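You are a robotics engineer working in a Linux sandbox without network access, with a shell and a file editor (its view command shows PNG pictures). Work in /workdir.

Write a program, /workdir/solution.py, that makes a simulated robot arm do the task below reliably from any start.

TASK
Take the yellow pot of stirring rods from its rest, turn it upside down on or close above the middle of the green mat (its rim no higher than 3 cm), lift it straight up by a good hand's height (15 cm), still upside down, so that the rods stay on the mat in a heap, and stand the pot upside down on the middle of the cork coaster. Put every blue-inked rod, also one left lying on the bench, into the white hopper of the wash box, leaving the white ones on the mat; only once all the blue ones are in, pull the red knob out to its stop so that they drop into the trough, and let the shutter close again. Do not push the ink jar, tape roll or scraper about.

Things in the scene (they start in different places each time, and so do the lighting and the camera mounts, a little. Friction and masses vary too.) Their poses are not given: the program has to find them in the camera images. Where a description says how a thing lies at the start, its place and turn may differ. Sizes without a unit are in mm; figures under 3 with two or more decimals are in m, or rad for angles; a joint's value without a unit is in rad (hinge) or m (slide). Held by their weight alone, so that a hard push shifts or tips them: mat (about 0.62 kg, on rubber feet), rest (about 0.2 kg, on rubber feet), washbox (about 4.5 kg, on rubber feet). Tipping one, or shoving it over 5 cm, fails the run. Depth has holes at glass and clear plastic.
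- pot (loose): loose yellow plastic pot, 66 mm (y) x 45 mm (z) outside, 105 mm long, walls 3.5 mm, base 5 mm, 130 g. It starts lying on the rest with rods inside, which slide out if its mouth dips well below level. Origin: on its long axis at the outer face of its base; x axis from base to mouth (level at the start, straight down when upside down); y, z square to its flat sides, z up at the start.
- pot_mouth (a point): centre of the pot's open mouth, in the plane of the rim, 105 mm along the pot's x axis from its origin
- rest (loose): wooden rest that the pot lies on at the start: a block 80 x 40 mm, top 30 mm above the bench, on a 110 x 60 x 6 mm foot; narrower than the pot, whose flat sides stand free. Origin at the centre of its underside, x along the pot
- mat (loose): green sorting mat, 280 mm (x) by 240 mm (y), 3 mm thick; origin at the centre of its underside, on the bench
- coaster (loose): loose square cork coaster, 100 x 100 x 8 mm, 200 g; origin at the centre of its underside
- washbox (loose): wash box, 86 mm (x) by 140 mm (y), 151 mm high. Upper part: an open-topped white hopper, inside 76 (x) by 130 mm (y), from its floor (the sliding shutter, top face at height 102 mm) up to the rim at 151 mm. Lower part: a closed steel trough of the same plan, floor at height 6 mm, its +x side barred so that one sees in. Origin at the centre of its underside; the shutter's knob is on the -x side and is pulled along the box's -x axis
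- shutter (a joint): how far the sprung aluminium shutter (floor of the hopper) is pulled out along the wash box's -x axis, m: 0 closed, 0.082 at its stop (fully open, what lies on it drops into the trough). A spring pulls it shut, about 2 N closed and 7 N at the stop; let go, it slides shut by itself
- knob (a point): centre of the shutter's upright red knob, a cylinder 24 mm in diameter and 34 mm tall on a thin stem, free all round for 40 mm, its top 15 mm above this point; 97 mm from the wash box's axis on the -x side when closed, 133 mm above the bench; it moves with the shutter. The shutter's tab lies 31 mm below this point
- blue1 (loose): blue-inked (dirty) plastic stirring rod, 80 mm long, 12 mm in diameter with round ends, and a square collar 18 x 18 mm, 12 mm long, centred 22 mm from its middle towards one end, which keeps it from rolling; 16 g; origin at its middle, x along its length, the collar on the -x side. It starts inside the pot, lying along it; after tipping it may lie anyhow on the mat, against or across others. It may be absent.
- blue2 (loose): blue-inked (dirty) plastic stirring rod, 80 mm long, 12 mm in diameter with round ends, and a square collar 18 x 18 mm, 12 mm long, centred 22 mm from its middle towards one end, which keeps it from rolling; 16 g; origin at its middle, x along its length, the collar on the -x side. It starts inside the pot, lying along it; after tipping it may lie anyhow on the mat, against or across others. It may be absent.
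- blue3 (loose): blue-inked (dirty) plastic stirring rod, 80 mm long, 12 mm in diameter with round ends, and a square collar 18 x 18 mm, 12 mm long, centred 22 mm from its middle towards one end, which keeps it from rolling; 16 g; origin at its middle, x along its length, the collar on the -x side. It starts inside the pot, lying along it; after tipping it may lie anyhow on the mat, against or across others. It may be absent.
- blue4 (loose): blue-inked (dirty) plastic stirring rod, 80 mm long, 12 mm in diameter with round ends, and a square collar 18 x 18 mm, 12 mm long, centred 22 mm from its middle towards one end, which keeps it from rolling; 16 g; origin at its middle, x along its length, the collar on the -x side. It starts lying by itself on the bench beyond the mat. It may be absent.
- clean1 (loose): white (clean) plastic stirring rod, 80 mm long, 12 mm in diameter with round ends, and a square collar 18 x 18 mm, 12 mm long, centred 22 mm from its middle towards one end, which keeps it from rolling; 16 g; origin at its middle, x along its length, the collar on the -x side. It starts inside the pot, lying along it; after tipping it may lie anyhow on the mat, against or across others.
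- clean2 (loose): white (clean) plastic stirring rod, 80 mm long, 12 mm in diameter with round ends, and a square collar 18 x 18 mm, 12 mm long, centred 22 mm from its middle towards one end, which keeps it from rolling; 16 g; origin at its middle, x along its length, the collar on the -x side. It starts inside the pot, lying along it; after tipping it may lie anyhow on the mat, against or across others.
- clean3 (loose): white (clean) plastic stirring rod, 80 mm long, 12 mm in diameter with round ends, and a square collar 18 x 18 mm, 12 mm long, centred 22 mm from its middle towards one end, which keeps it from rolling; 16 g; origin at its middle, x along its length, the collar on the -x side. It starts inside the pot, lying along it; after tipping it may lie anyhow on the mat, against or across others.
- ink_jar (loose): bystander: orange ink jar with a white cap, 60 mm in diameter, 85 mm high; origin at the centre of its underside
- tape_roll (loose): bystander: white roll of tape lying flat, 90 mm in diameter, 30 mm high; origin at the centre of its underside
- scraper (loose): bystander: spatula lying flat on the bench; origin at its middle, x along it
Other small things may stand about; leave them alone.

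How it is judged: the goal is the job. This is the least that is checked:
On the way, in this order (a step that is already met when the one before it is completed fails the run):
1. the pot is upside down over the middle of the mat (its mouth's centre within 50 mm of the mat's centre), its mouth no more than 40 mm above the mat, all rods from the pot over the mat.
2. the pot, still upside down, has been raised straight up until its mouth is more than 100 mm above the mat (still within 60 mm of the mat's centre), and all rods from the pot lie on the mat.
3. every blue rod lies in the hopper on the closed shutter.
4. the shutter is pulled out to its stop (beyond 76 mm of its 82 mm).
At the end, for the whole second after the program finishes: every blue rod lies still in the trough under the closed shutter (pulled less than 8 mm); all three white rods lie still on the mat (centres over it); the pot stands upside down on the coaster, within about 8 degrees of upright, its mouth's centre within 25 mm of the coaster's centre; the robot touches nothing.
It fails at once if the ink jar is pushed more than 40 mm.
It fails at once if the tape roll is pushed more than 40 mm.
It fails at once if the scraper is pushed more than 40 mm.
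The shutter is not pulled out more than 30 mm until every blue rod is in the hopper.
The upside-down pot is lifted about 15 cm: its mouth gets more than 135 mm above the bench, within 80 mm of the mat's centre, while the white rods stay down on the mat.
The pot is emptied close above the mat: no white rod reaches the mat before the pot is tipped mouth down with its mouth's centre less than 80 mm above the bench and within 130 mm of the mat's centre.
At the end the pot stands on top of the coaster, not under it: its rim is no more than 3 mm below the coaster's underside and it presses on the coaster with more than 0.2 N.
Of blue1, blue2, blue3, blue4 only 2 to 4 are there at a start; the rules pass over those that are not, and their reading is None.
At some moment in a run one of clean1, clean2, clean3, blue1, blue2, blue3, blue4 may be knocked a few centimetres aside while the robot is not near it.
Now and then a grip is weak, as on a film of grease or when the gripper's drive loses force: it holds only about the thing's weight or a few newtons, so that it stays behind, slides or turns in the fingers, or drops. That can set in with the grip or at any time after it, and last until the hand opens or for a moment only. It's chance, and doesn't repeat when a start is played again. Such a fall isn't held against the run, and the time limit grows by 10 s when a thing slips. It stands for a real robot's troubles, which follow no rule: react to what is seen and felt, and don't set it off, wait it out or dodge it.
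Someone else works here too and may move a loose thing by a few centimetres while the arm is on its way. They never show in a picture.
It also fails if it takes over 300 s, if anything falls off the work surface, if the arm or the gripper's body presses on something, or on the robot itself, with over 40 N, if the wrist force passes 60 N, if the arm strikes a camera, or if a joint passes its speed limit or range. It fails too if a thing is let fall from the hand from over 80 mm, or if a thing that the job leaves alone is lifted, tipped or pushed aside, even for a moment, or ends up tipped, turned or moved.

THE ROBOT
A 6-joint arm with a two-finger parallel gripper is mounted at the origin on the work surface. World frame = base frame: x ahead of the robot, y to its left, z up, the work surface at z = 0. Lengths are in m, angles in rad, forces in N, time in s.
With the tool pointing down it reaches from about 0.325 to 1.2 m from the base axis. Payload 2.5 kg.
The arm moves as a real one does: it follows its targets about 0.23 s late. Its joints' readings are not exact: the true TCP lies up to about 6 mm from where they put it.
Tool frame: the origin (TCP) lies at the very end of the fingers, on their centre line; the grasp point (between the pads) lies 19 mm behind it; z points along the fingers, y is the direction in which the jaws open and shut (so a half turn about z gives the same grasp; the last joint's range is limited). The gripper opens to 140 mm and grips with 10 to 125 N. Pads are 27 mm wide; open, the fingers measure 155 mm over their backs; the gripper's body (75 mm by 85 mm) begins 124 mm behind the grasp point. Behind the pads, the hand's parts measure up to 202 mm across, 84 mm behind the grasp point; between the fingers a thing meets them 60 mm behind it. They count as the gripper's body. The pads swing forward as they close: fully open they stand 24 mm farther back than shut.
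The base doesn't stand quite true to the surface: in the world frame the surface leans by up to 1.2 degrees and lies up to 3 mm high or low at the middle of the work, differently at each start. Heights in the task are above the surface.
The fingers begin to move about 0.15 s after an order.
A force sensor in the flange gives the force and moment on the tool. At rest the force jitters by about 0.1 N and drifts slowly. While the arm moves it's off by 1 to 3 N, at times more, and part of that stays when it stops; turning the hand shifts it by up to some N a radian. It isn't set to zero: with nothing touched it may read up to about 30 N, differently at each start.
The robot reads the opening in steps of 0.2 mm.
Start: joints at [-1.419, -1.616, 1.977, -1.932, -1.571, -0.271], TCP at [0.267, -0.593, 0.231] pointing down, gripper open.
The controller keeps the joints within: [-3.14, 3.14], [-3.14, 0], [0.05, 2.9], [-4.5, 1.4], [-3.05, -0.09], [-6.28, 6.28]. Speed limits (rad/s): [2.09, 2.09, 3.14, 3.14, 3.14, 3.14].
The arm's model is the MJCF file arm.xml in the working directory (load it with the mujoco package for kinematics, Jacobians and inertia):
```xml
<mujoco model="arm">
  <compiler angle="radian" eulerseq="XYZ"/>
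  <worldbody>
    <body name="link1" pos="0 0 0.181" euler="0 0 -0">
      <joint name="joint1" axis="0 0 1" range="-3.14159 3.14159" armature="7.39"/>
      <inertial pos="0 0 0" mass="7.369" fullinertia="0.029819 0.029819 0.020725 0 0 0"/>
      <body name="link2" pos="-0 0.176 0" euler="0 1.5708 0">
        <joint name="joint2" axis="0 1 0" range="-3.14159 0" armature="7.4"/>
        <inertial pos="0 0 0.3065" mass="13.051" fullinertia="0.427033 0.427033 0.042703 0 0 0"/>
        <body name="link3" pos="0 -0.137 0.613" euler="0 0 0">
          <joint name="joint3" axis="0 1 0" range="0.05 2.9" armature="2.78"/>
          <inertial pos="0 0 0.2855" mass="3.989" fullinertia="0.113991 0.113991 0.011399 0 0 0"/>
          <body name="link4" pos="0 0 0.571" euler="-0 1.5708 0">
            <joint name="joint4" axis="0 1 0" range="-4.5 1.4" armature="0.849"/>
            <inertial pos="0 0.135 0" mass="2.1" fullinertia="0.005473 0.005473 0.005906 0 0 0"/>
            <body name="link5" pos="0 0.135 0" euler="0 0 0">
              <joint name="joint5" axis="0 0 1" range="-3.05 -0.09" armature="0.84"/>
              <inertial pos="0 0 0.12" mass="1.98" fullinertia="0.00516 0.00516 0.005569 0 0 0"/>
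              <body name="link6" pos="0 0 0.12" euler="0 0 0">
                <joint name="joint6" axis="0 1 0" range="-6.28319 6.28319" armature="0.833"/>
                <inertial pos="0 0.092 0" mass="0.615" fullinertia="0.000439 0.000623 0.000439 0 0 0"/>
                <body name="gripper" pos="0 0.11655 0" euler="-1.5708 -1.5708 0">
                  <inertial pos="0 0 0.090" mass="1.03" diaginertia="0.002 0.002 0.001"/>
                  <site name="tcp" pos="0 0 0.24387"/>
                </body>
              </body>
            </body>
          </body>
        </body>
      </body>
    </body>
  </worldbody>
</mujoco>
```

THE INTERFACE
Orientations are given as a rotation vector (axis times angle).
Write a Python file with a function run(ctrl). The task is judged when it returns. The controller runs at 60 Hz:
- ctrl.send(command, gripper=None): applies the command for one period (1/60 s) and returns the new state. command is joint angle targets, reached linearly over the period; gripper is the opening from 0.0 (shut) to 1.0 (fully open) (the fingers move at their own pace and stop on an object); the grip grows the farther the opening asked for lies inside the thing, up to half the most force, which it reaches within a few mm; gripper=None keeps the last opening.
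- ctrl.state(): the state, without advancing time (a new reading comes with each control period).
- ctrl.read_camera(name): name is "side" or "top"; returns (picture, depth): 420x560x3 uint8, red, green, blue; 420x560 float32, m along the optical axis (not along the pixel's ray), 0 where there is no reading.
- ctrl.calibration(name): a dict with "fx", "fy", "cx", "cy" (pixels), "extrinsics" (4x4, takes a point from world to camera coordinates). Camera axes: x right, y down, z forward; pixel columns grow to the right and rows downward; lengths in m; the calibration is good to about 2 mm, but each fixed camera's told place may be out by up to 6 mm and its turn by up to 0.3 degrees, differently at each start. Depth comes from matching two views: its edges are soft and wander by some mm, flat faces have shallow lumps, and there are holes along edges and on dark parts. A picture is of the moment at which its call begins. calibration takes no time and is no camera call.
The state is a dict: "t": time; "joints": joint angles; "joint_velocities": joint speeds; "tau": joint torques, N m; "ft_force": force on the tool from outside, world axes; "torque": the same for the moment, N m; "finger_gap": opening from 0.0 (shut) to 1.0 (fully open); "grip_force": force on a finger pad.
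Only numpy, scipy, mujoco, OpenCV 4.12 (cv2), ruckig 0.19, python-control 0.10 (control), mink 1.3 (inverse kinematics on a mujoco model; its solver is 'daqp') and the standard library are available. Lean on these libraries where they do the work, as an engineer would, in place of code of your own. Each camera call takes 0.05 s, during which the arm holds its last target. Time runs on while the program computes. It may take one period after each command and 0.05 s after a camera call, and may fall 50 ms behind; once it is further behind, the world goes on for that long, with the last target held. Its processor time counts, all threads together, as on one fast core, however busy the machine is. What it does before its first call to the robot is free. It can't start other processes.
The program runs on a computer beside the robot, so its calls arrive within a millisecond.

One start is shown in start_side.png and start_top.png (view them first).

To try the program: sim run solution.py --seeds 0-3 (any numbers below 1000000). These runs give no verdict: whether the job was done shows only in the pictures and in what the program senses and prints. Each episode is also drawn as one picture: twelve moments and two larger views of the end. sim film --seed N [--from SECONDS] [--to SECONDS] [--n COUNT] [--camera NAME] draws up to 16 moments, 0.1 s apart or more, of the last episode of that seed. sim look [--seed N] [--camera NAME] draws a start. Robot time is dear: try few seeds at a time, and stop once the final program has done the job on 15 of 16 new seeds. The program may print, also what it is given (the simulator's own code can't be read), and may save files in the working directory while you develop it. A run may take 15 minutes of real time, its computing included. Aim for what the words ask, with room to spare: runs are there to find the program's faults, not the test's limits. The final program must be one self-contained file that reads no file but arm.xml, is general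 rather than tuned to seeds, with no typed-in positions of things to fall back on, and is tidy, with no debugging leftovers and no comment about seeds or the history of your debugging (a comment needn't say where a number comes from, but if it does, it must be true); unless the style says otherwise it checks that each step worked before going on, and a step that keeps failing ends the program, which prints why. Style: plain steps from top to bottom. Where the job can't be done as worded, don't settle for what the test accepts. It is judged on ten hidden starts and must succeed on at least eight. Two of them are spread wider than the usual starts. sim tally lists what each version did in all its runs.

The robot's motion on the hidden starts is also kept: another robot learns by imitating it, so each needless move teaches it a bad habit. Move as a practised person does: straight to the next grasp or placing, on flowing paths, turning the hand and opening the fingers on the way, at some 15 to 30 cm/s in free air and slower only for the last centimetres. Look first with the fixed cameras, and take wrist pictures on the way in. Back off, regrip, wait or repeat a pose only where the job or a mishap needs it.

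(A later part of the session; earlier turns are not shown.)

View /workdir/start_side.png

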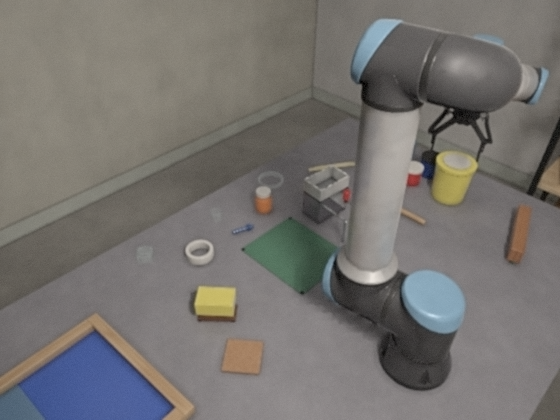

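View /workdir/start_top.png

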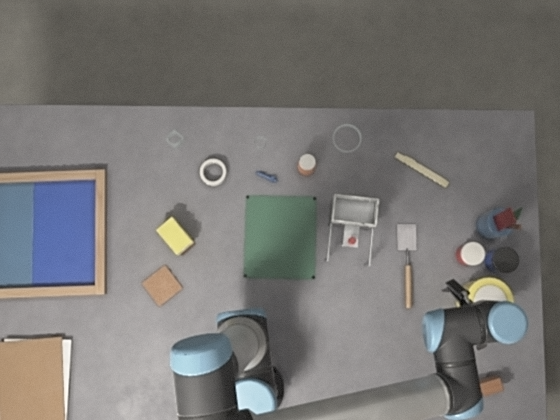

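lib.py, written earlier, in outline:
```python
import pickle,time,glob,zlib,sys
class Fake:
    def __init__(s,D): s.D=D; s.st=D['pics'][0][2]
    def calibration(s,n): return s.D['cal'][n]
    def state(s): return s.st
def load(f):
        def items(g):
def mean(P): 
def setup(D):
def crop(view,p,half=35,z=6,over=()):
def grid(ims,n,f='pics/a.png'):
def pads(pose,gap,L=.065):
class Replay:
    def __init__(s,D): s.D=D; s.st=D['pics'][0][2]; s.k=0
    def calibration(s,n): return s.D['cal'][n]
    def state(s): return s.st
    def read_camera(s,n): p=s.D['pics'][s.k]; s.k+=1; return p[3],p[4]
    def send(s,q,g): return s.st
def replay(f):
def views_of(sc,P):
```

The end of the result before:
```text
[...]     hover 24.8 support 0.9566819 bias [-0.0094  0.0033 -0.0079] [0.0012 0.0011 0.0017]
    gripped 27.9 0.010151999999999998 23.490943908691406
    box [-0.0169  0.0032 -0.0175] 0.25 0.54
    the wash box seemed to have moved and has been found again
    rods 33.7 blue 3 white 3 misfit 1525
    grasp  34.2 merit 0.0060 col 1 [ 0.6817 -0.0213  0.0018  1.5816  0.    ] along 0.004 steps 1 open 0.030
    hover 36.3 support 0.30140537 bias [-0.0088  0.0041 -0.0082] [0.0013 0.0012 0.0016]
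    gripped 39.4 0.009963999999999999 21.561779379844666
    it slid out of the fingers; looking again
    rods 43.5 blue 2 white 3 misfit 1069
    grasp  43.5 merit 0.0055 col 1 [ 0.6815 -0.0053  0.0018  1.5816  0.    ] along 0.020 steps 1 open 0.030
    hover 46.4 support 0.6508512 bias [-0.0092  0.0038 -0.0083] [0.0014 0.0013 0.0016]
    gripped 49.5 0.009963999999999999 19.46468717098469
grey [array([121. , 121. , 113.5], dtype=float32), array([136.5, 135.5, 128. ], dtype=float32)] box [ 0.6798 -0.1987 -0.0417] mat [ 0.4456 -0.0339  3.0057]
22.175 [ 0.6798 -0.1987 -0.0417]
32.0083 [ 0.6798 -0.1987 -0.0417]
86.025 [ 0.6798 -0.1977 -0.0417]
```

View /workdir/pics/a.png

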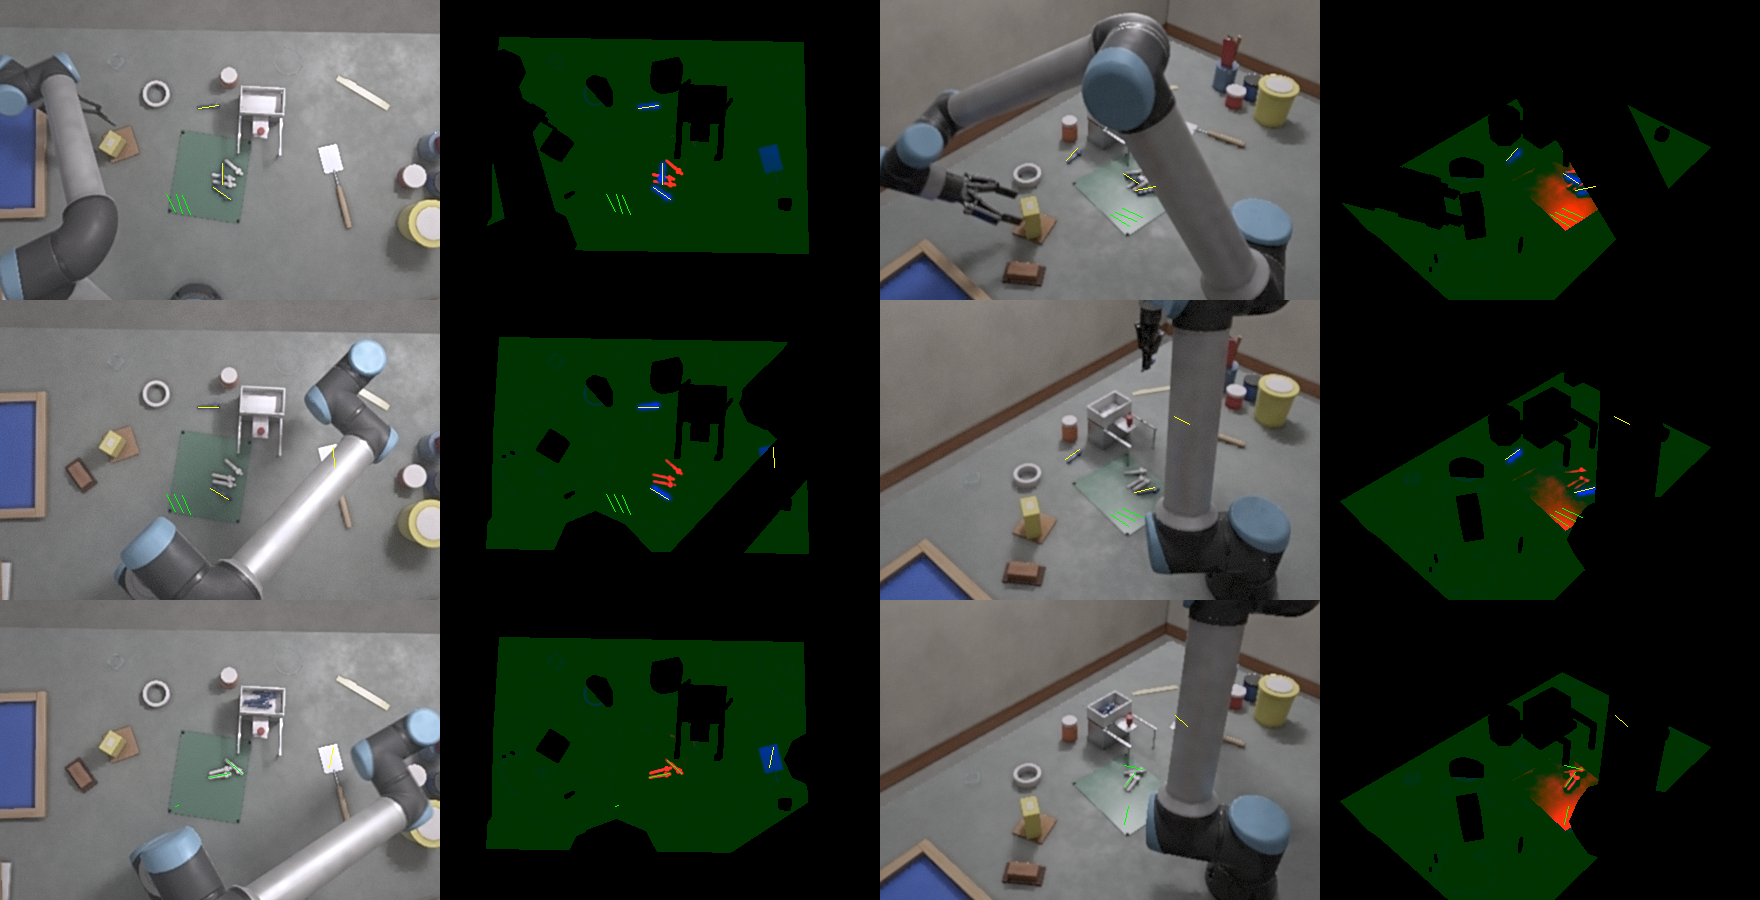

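```bash
cd /workdir && cat > t24.py <<'E'
from lib import *
import lib
def allsets():
    seen=set()
    for f in sorted(set(g.rsplit('.',1)[0] if not g.endswith('.pkl') else g for g in glob.glob('data/x[4-9]*')),reverse=True):
        key=f.split('_')[-1].split('.')[0]
        if key in seen: continue
        seen.add(key); yield key,load(f)
if __name__=='__main__':
  ims=[]
  for key,D in allsets():
    c=Fake(D); cams=[Camera(c,n) for n in ('top','side')]
    ex=[mean([p for p in D['pics'][:4] if p[0]==n]) for n in ('top','side')]
    fr=level_cameras(cams,ex); arm=Arm(c,*fr); top,side=[View(k,*e,arm) for k,e in zip(cams,ex)]
    mat=find_slab(top,green,MAT_SIZE,0,'mat'); spread=np.array([0.01,0.01,0.001])
    f=fit_patch([side],green,slab(MAT_SIZE),mat,spread); s=sharpen(side,slab(MAT_SIZE),f.pose,spread)
    b,sc_=None,None
    print(key,(f.pose-mat)[:2]*1e3,(s-mat)[:2]*1e3,round(f.match,2))
    ims.append(crop(side,np.r_[mat[:2],0],55,3,[(slab(MAT_SIZE)(s),(0,0,255))]))
    if key in('16519','22595'): side.rgb=np.dstack([green(*cv2.split(side.rgb))/2]*3); ims.append(crop(side,np.r_[mat[:2],0],55,3,[(slab(MAT_SIZE)(s),(0,0,255))]))
  grid(ims,6)
E
python t24.py
```

View /workdir/pics/a.png

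```text
5909 [ 6.5589 -1.7255] [ 6.7199 -0.6925] 0.97
3799 [7.2411 4.7141] [3.9708 5.4568] 0.97
26899 [-7.7781  8.2577] [-8.8826  9.046 ] 0.97
24589 [-4.5743  1.4158] [-5.8354  3.1855] 0.97
24230 [2.4287 4.0267] [2.2499 5.1629] 0.98
22971 [-0.9703 -1.6311] [-1.9707 -0.2836] 0.97
22595 [-3.2414 -6.0022] [-0.7345 -1.7651] 0.88
20735 [ 6.8904 -3.9522] [ 5.1746 -2.6798] 0.98
18256 [ 2.5635 -7.8312] [ 2.1202 -7.068 ] 0.98
16519 [ 9.2021 -8.0546] [ 9.55   -3.5515] 0.43
10425 [-0.6326 -4.0423] [-2.6177 -3.2921] 0.98
20054 [ 5.9887 -5.843 ] [ 4.8051 -4.2545] 0.97
16112 [-0.3566 -0.7213] [-1.2594  0.3019] 0.98
11845 [ 3.6937 -3.1238] [ 2.5258 -1.5896] 0.97
29729 [9.9297 4.0502] [8.7819 5.3301] 0.98
14462 [1.2398 1.1056] [0.9003 2.2236] 0.97
7326 [-4.0573  3.9972] [-4.634   3.9215] 0.97
12693 [0.2605 0.9011] [-0.6421  2.0076] 0.98
23350 [1.3369 8.0033] [0.1743 7.9036] 0.97
```

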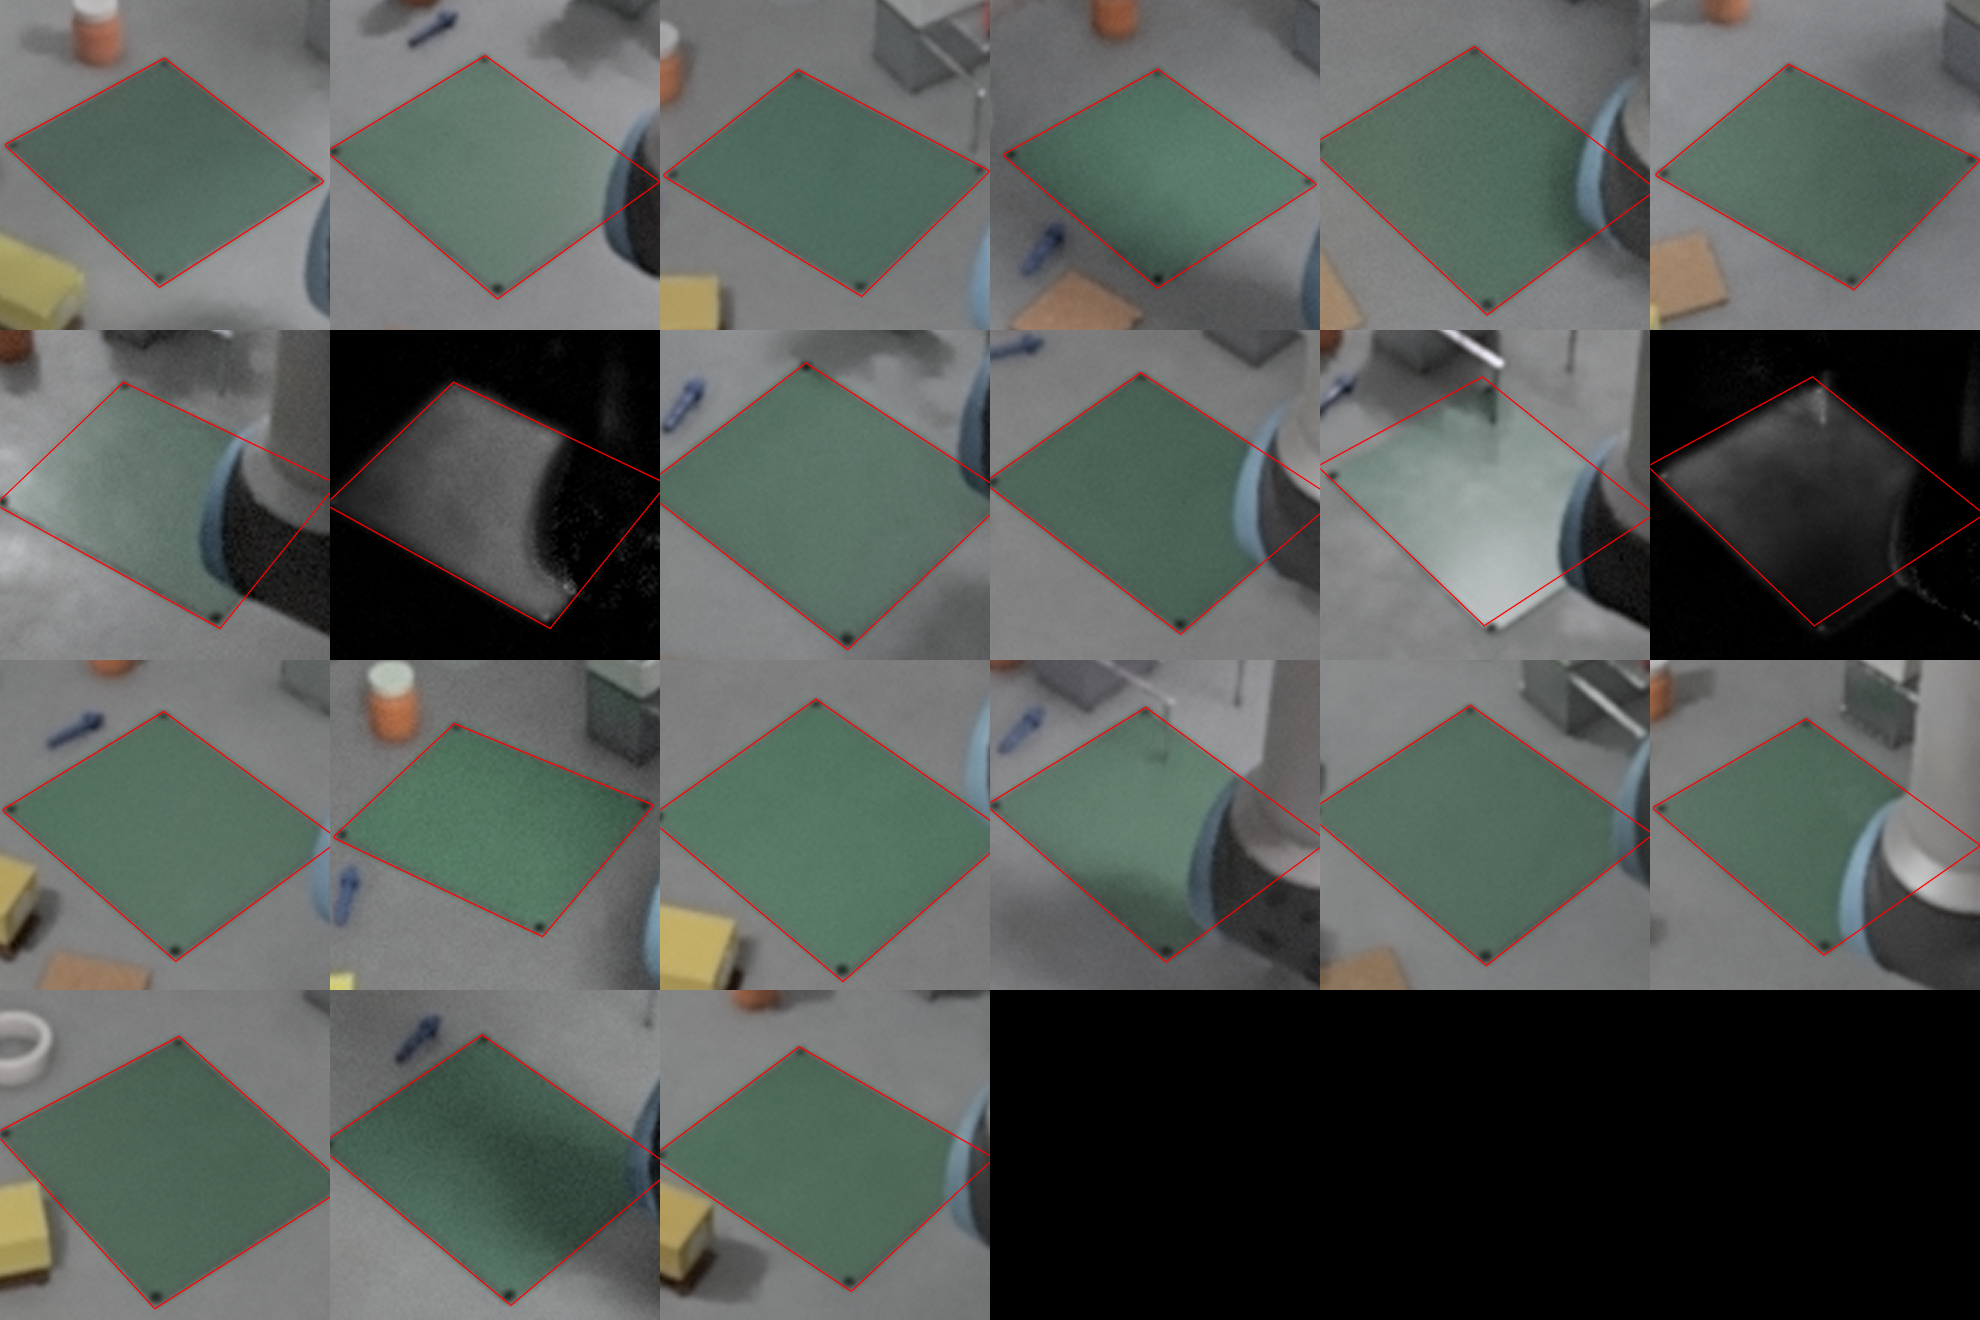

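```bash
cd /workdir && time sim look --seed 300 --camera top; ls -t pics | head -3; python -c "
import cv2,glob,os
f=max(glob.glob('pics/*'),key=os.path.getmtime); print(f,cv2.imread(f).shape)"
```

```text
picture: /workdir/pics/look_19.png
look_19.png
a.png
film_54_18.png
pics/look_19.png (420, 560, 3)

real	0m2.560s
user	0m0.029s
sys	0m0.015s
```

```bash
cd /workdir && mkdir -p looks && for s in $(seq 300 347); do for c in top side; do f=$(sim look --seed $s --camera $c | awk '{print $2}'); mv $f looks/${c}_$s.png; done; done; python - <<'E'
import cv2,numpy as np
for c,f,box in (('top','a',np.s_[100:340,60:460]),('side','b',np.s_[130:370,110:510])):
    ims=[]
    for s in range(300,348):
        im=cv2.resize(cv2.imread(f'looks/{c}_{s}.png')[box],None,fx=.8,fy=.8,interpolation=cv2.INTER_AREA); cv2.putText(im,str(s),(2,14),0,.5,(255,255,255),1); ims.append(im)
    cv2.imwrite(f'pics/{f}.png',np.vstack([np.hstack(ims[i:i+6]) for i in range(0,48,6)]))
E
```

View /workdir/pics/a.png

View /workdir/pics/b.png

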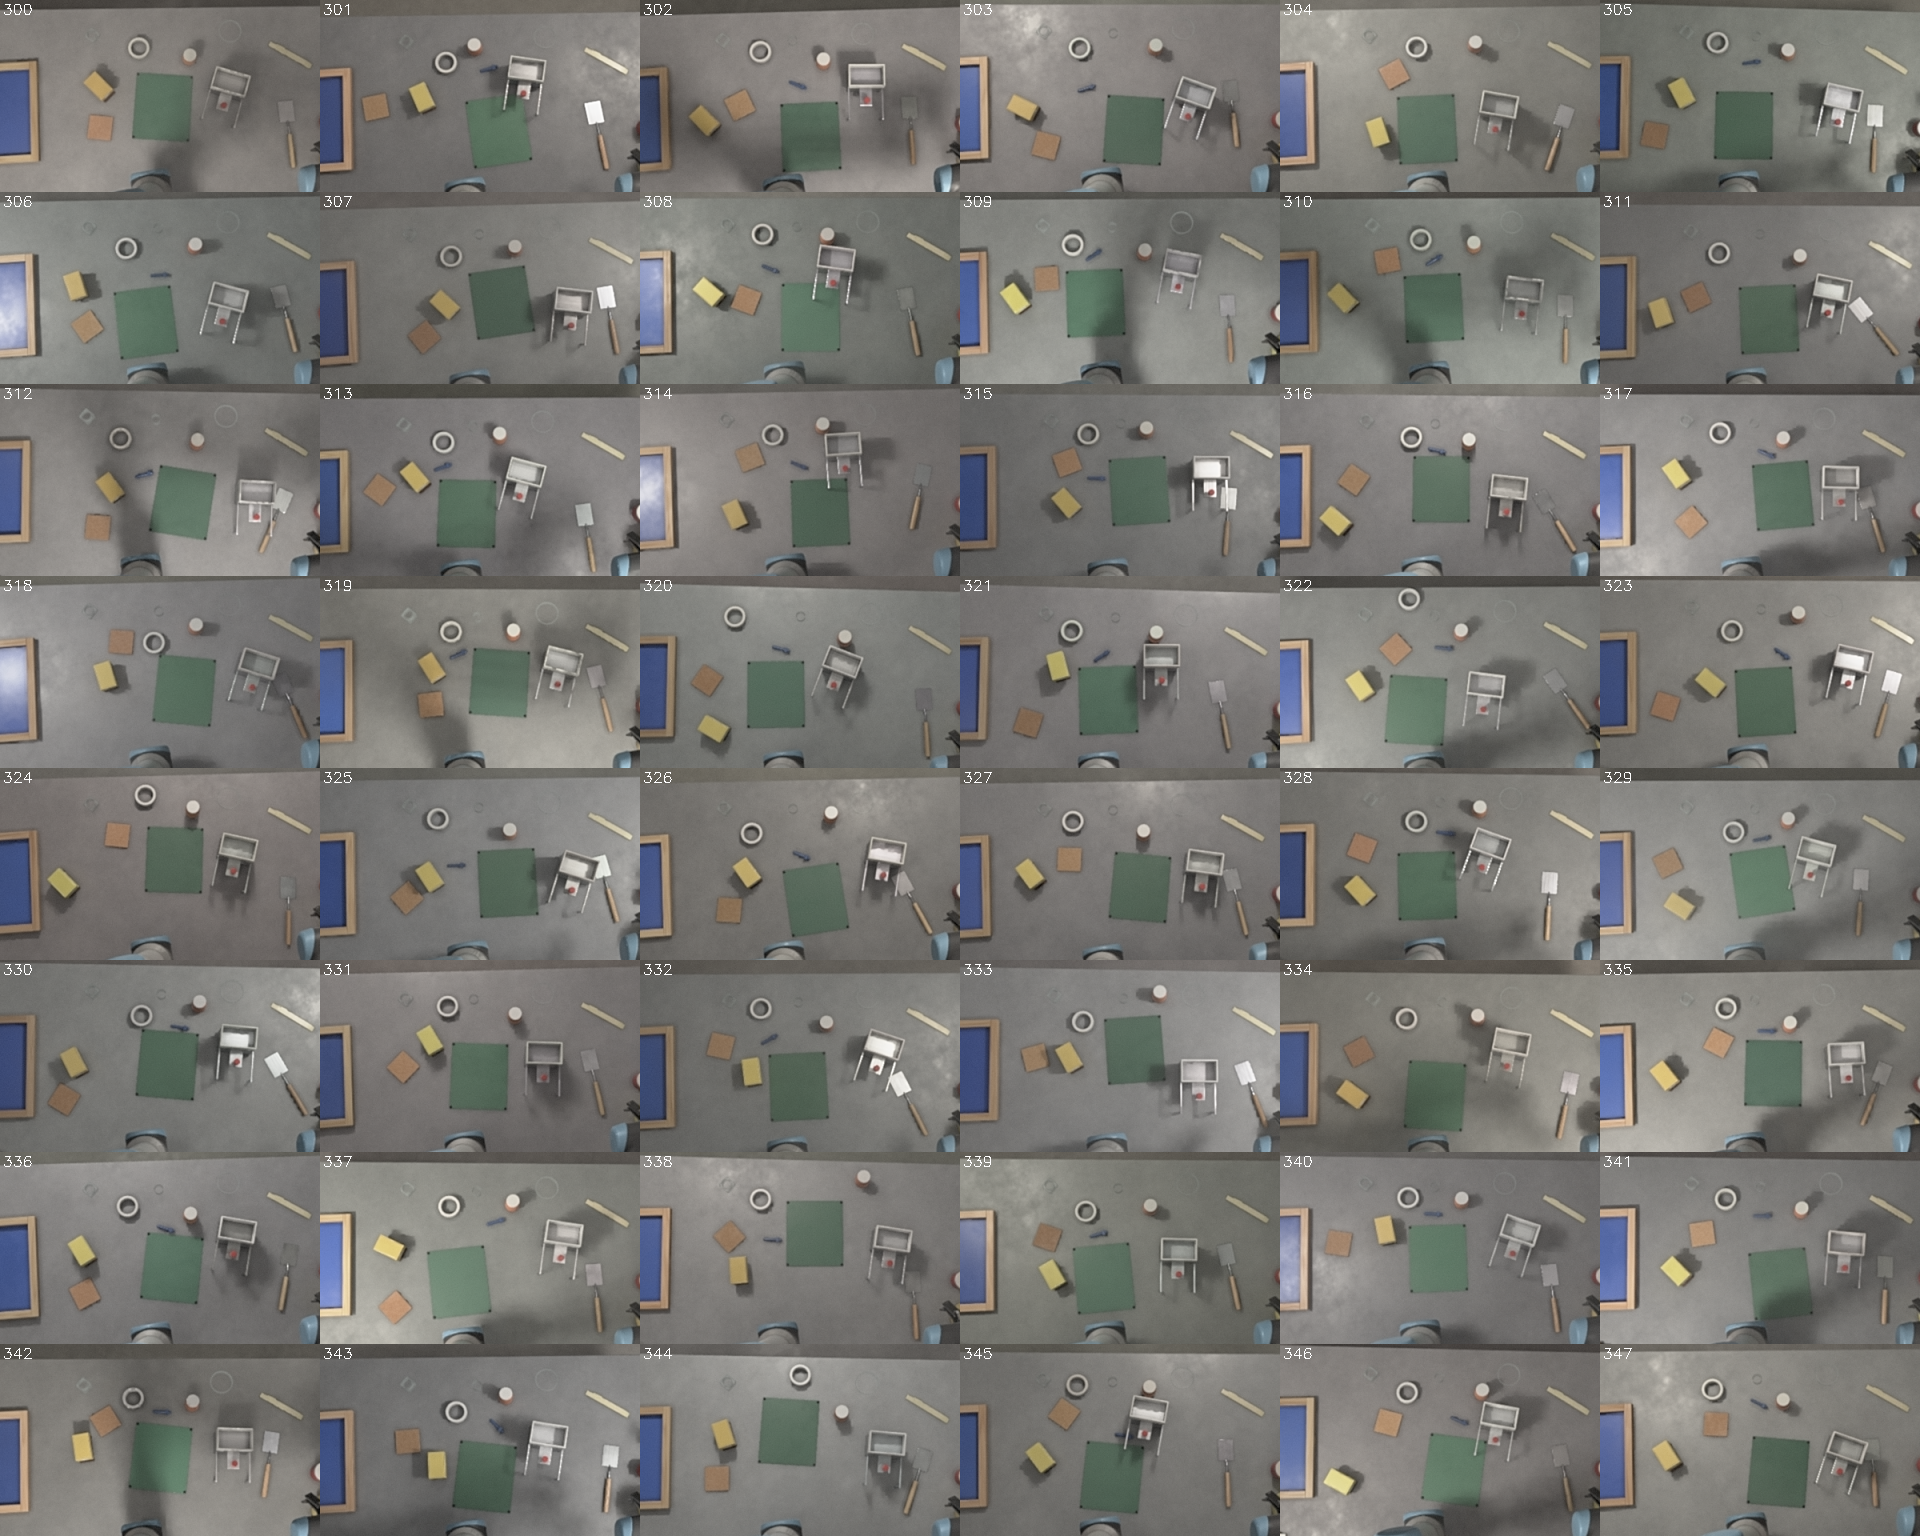

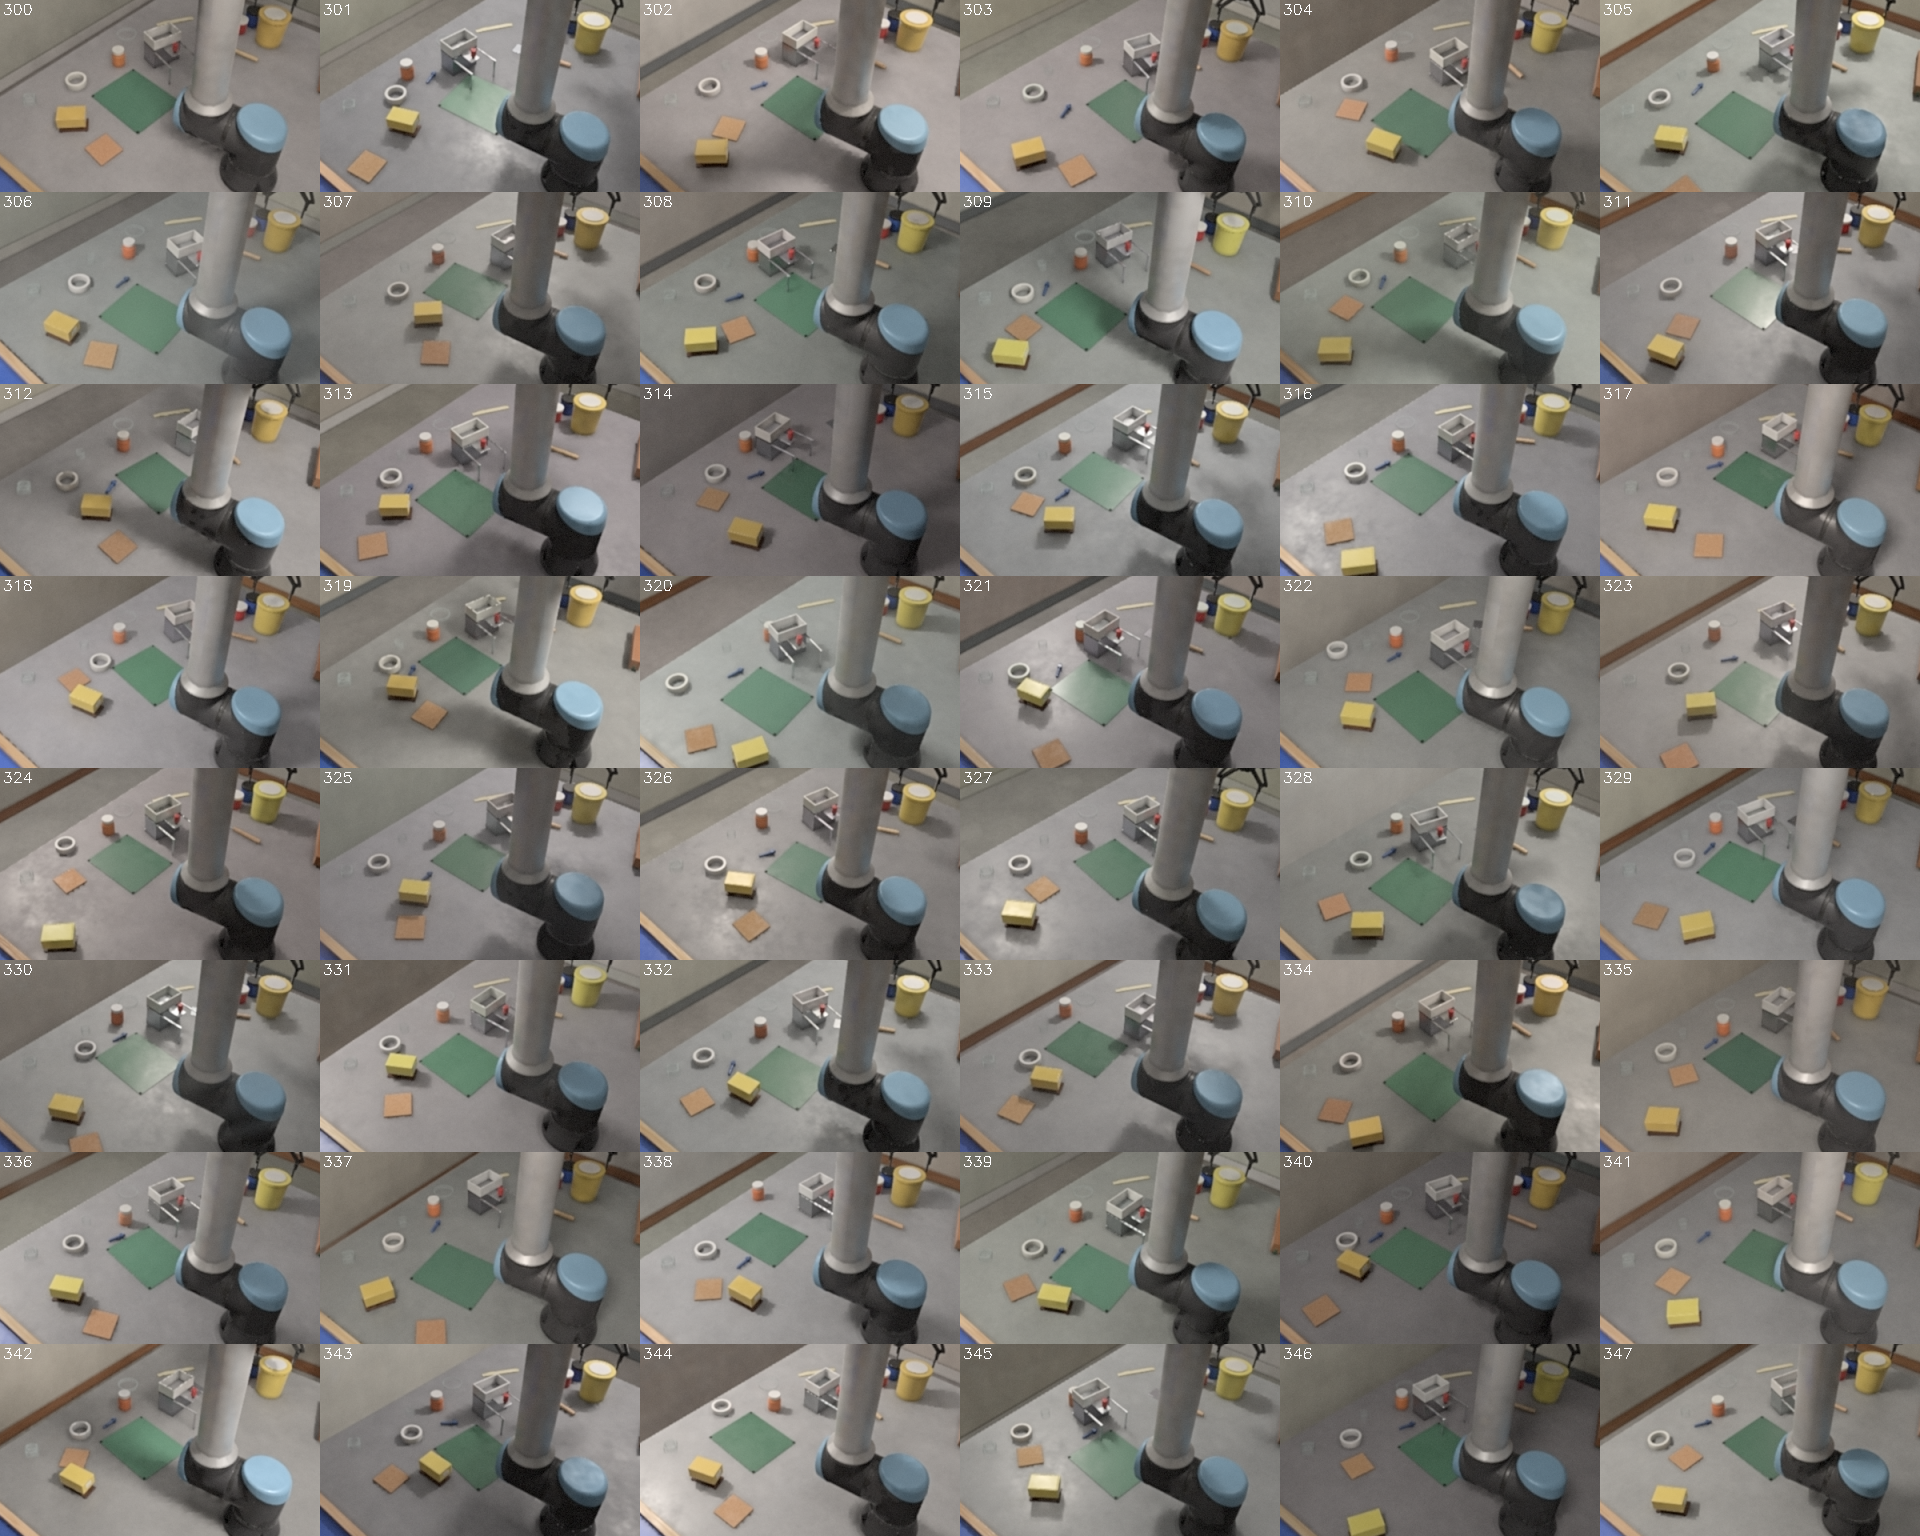

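```bash
cd /workdir && cat > t25.py <<'E'
from lib import *
ims=[]
for s in (301,311,321,326,327,345,316,332):
    im=cv2.imread(f'looks/side_{s}.png')[170:370,110:390]; rgb=im[...,::-1].astype(np.float32); rgb/=np.median(rgb.reshape(-1,3),0)
    r,g,b=cv2.split(rgb); y=yellow(r,g,b); print(s,np.percentile(y[y>1],[10,25,50,75,90]).round(1), np.percentile(green(r,g,b)[green(r,g,b)>1],[10,50,90]).round(1))
    m=(np.clip(np.dstack([cork(r,g,b),green(r,g,b),y])/5,0,1)*255).astype(np.uint8)
    ims+=[cv2.resize(x,None,fx=1.7,fy=1.7) for x in (im,m)]
grid(ims,4)
E
python t25.py
```

View /workdir/pics/a.png

```text
301 [1.5 2.1 2.9 3.1 3.3] [1.1 1.5 1.9]
311 [1.3 1.9 2.5 2.7 2.8] [1.1 1.2 1.7]
321 [1.3 1.5 1.8 2.7 3.5] [1.1 1.5 2. ]
326 [1.2 1.3 1.5 2.3 3. ] [1.3 1.7 1.9]
327 [1.1 1.2 1.4 2.3 3.1] [1.5 2.1 2.3]
345 [1.1 1.3 1.9 3.  3.3] [1.2 1.7 1.9]
316 [1.7 2.3 2.6 2.9 3.5] [1.5 2.  2.3]
332 [1.5 2.2 2.6 2.9 3. ] [1.1 1.5 1.8]
```

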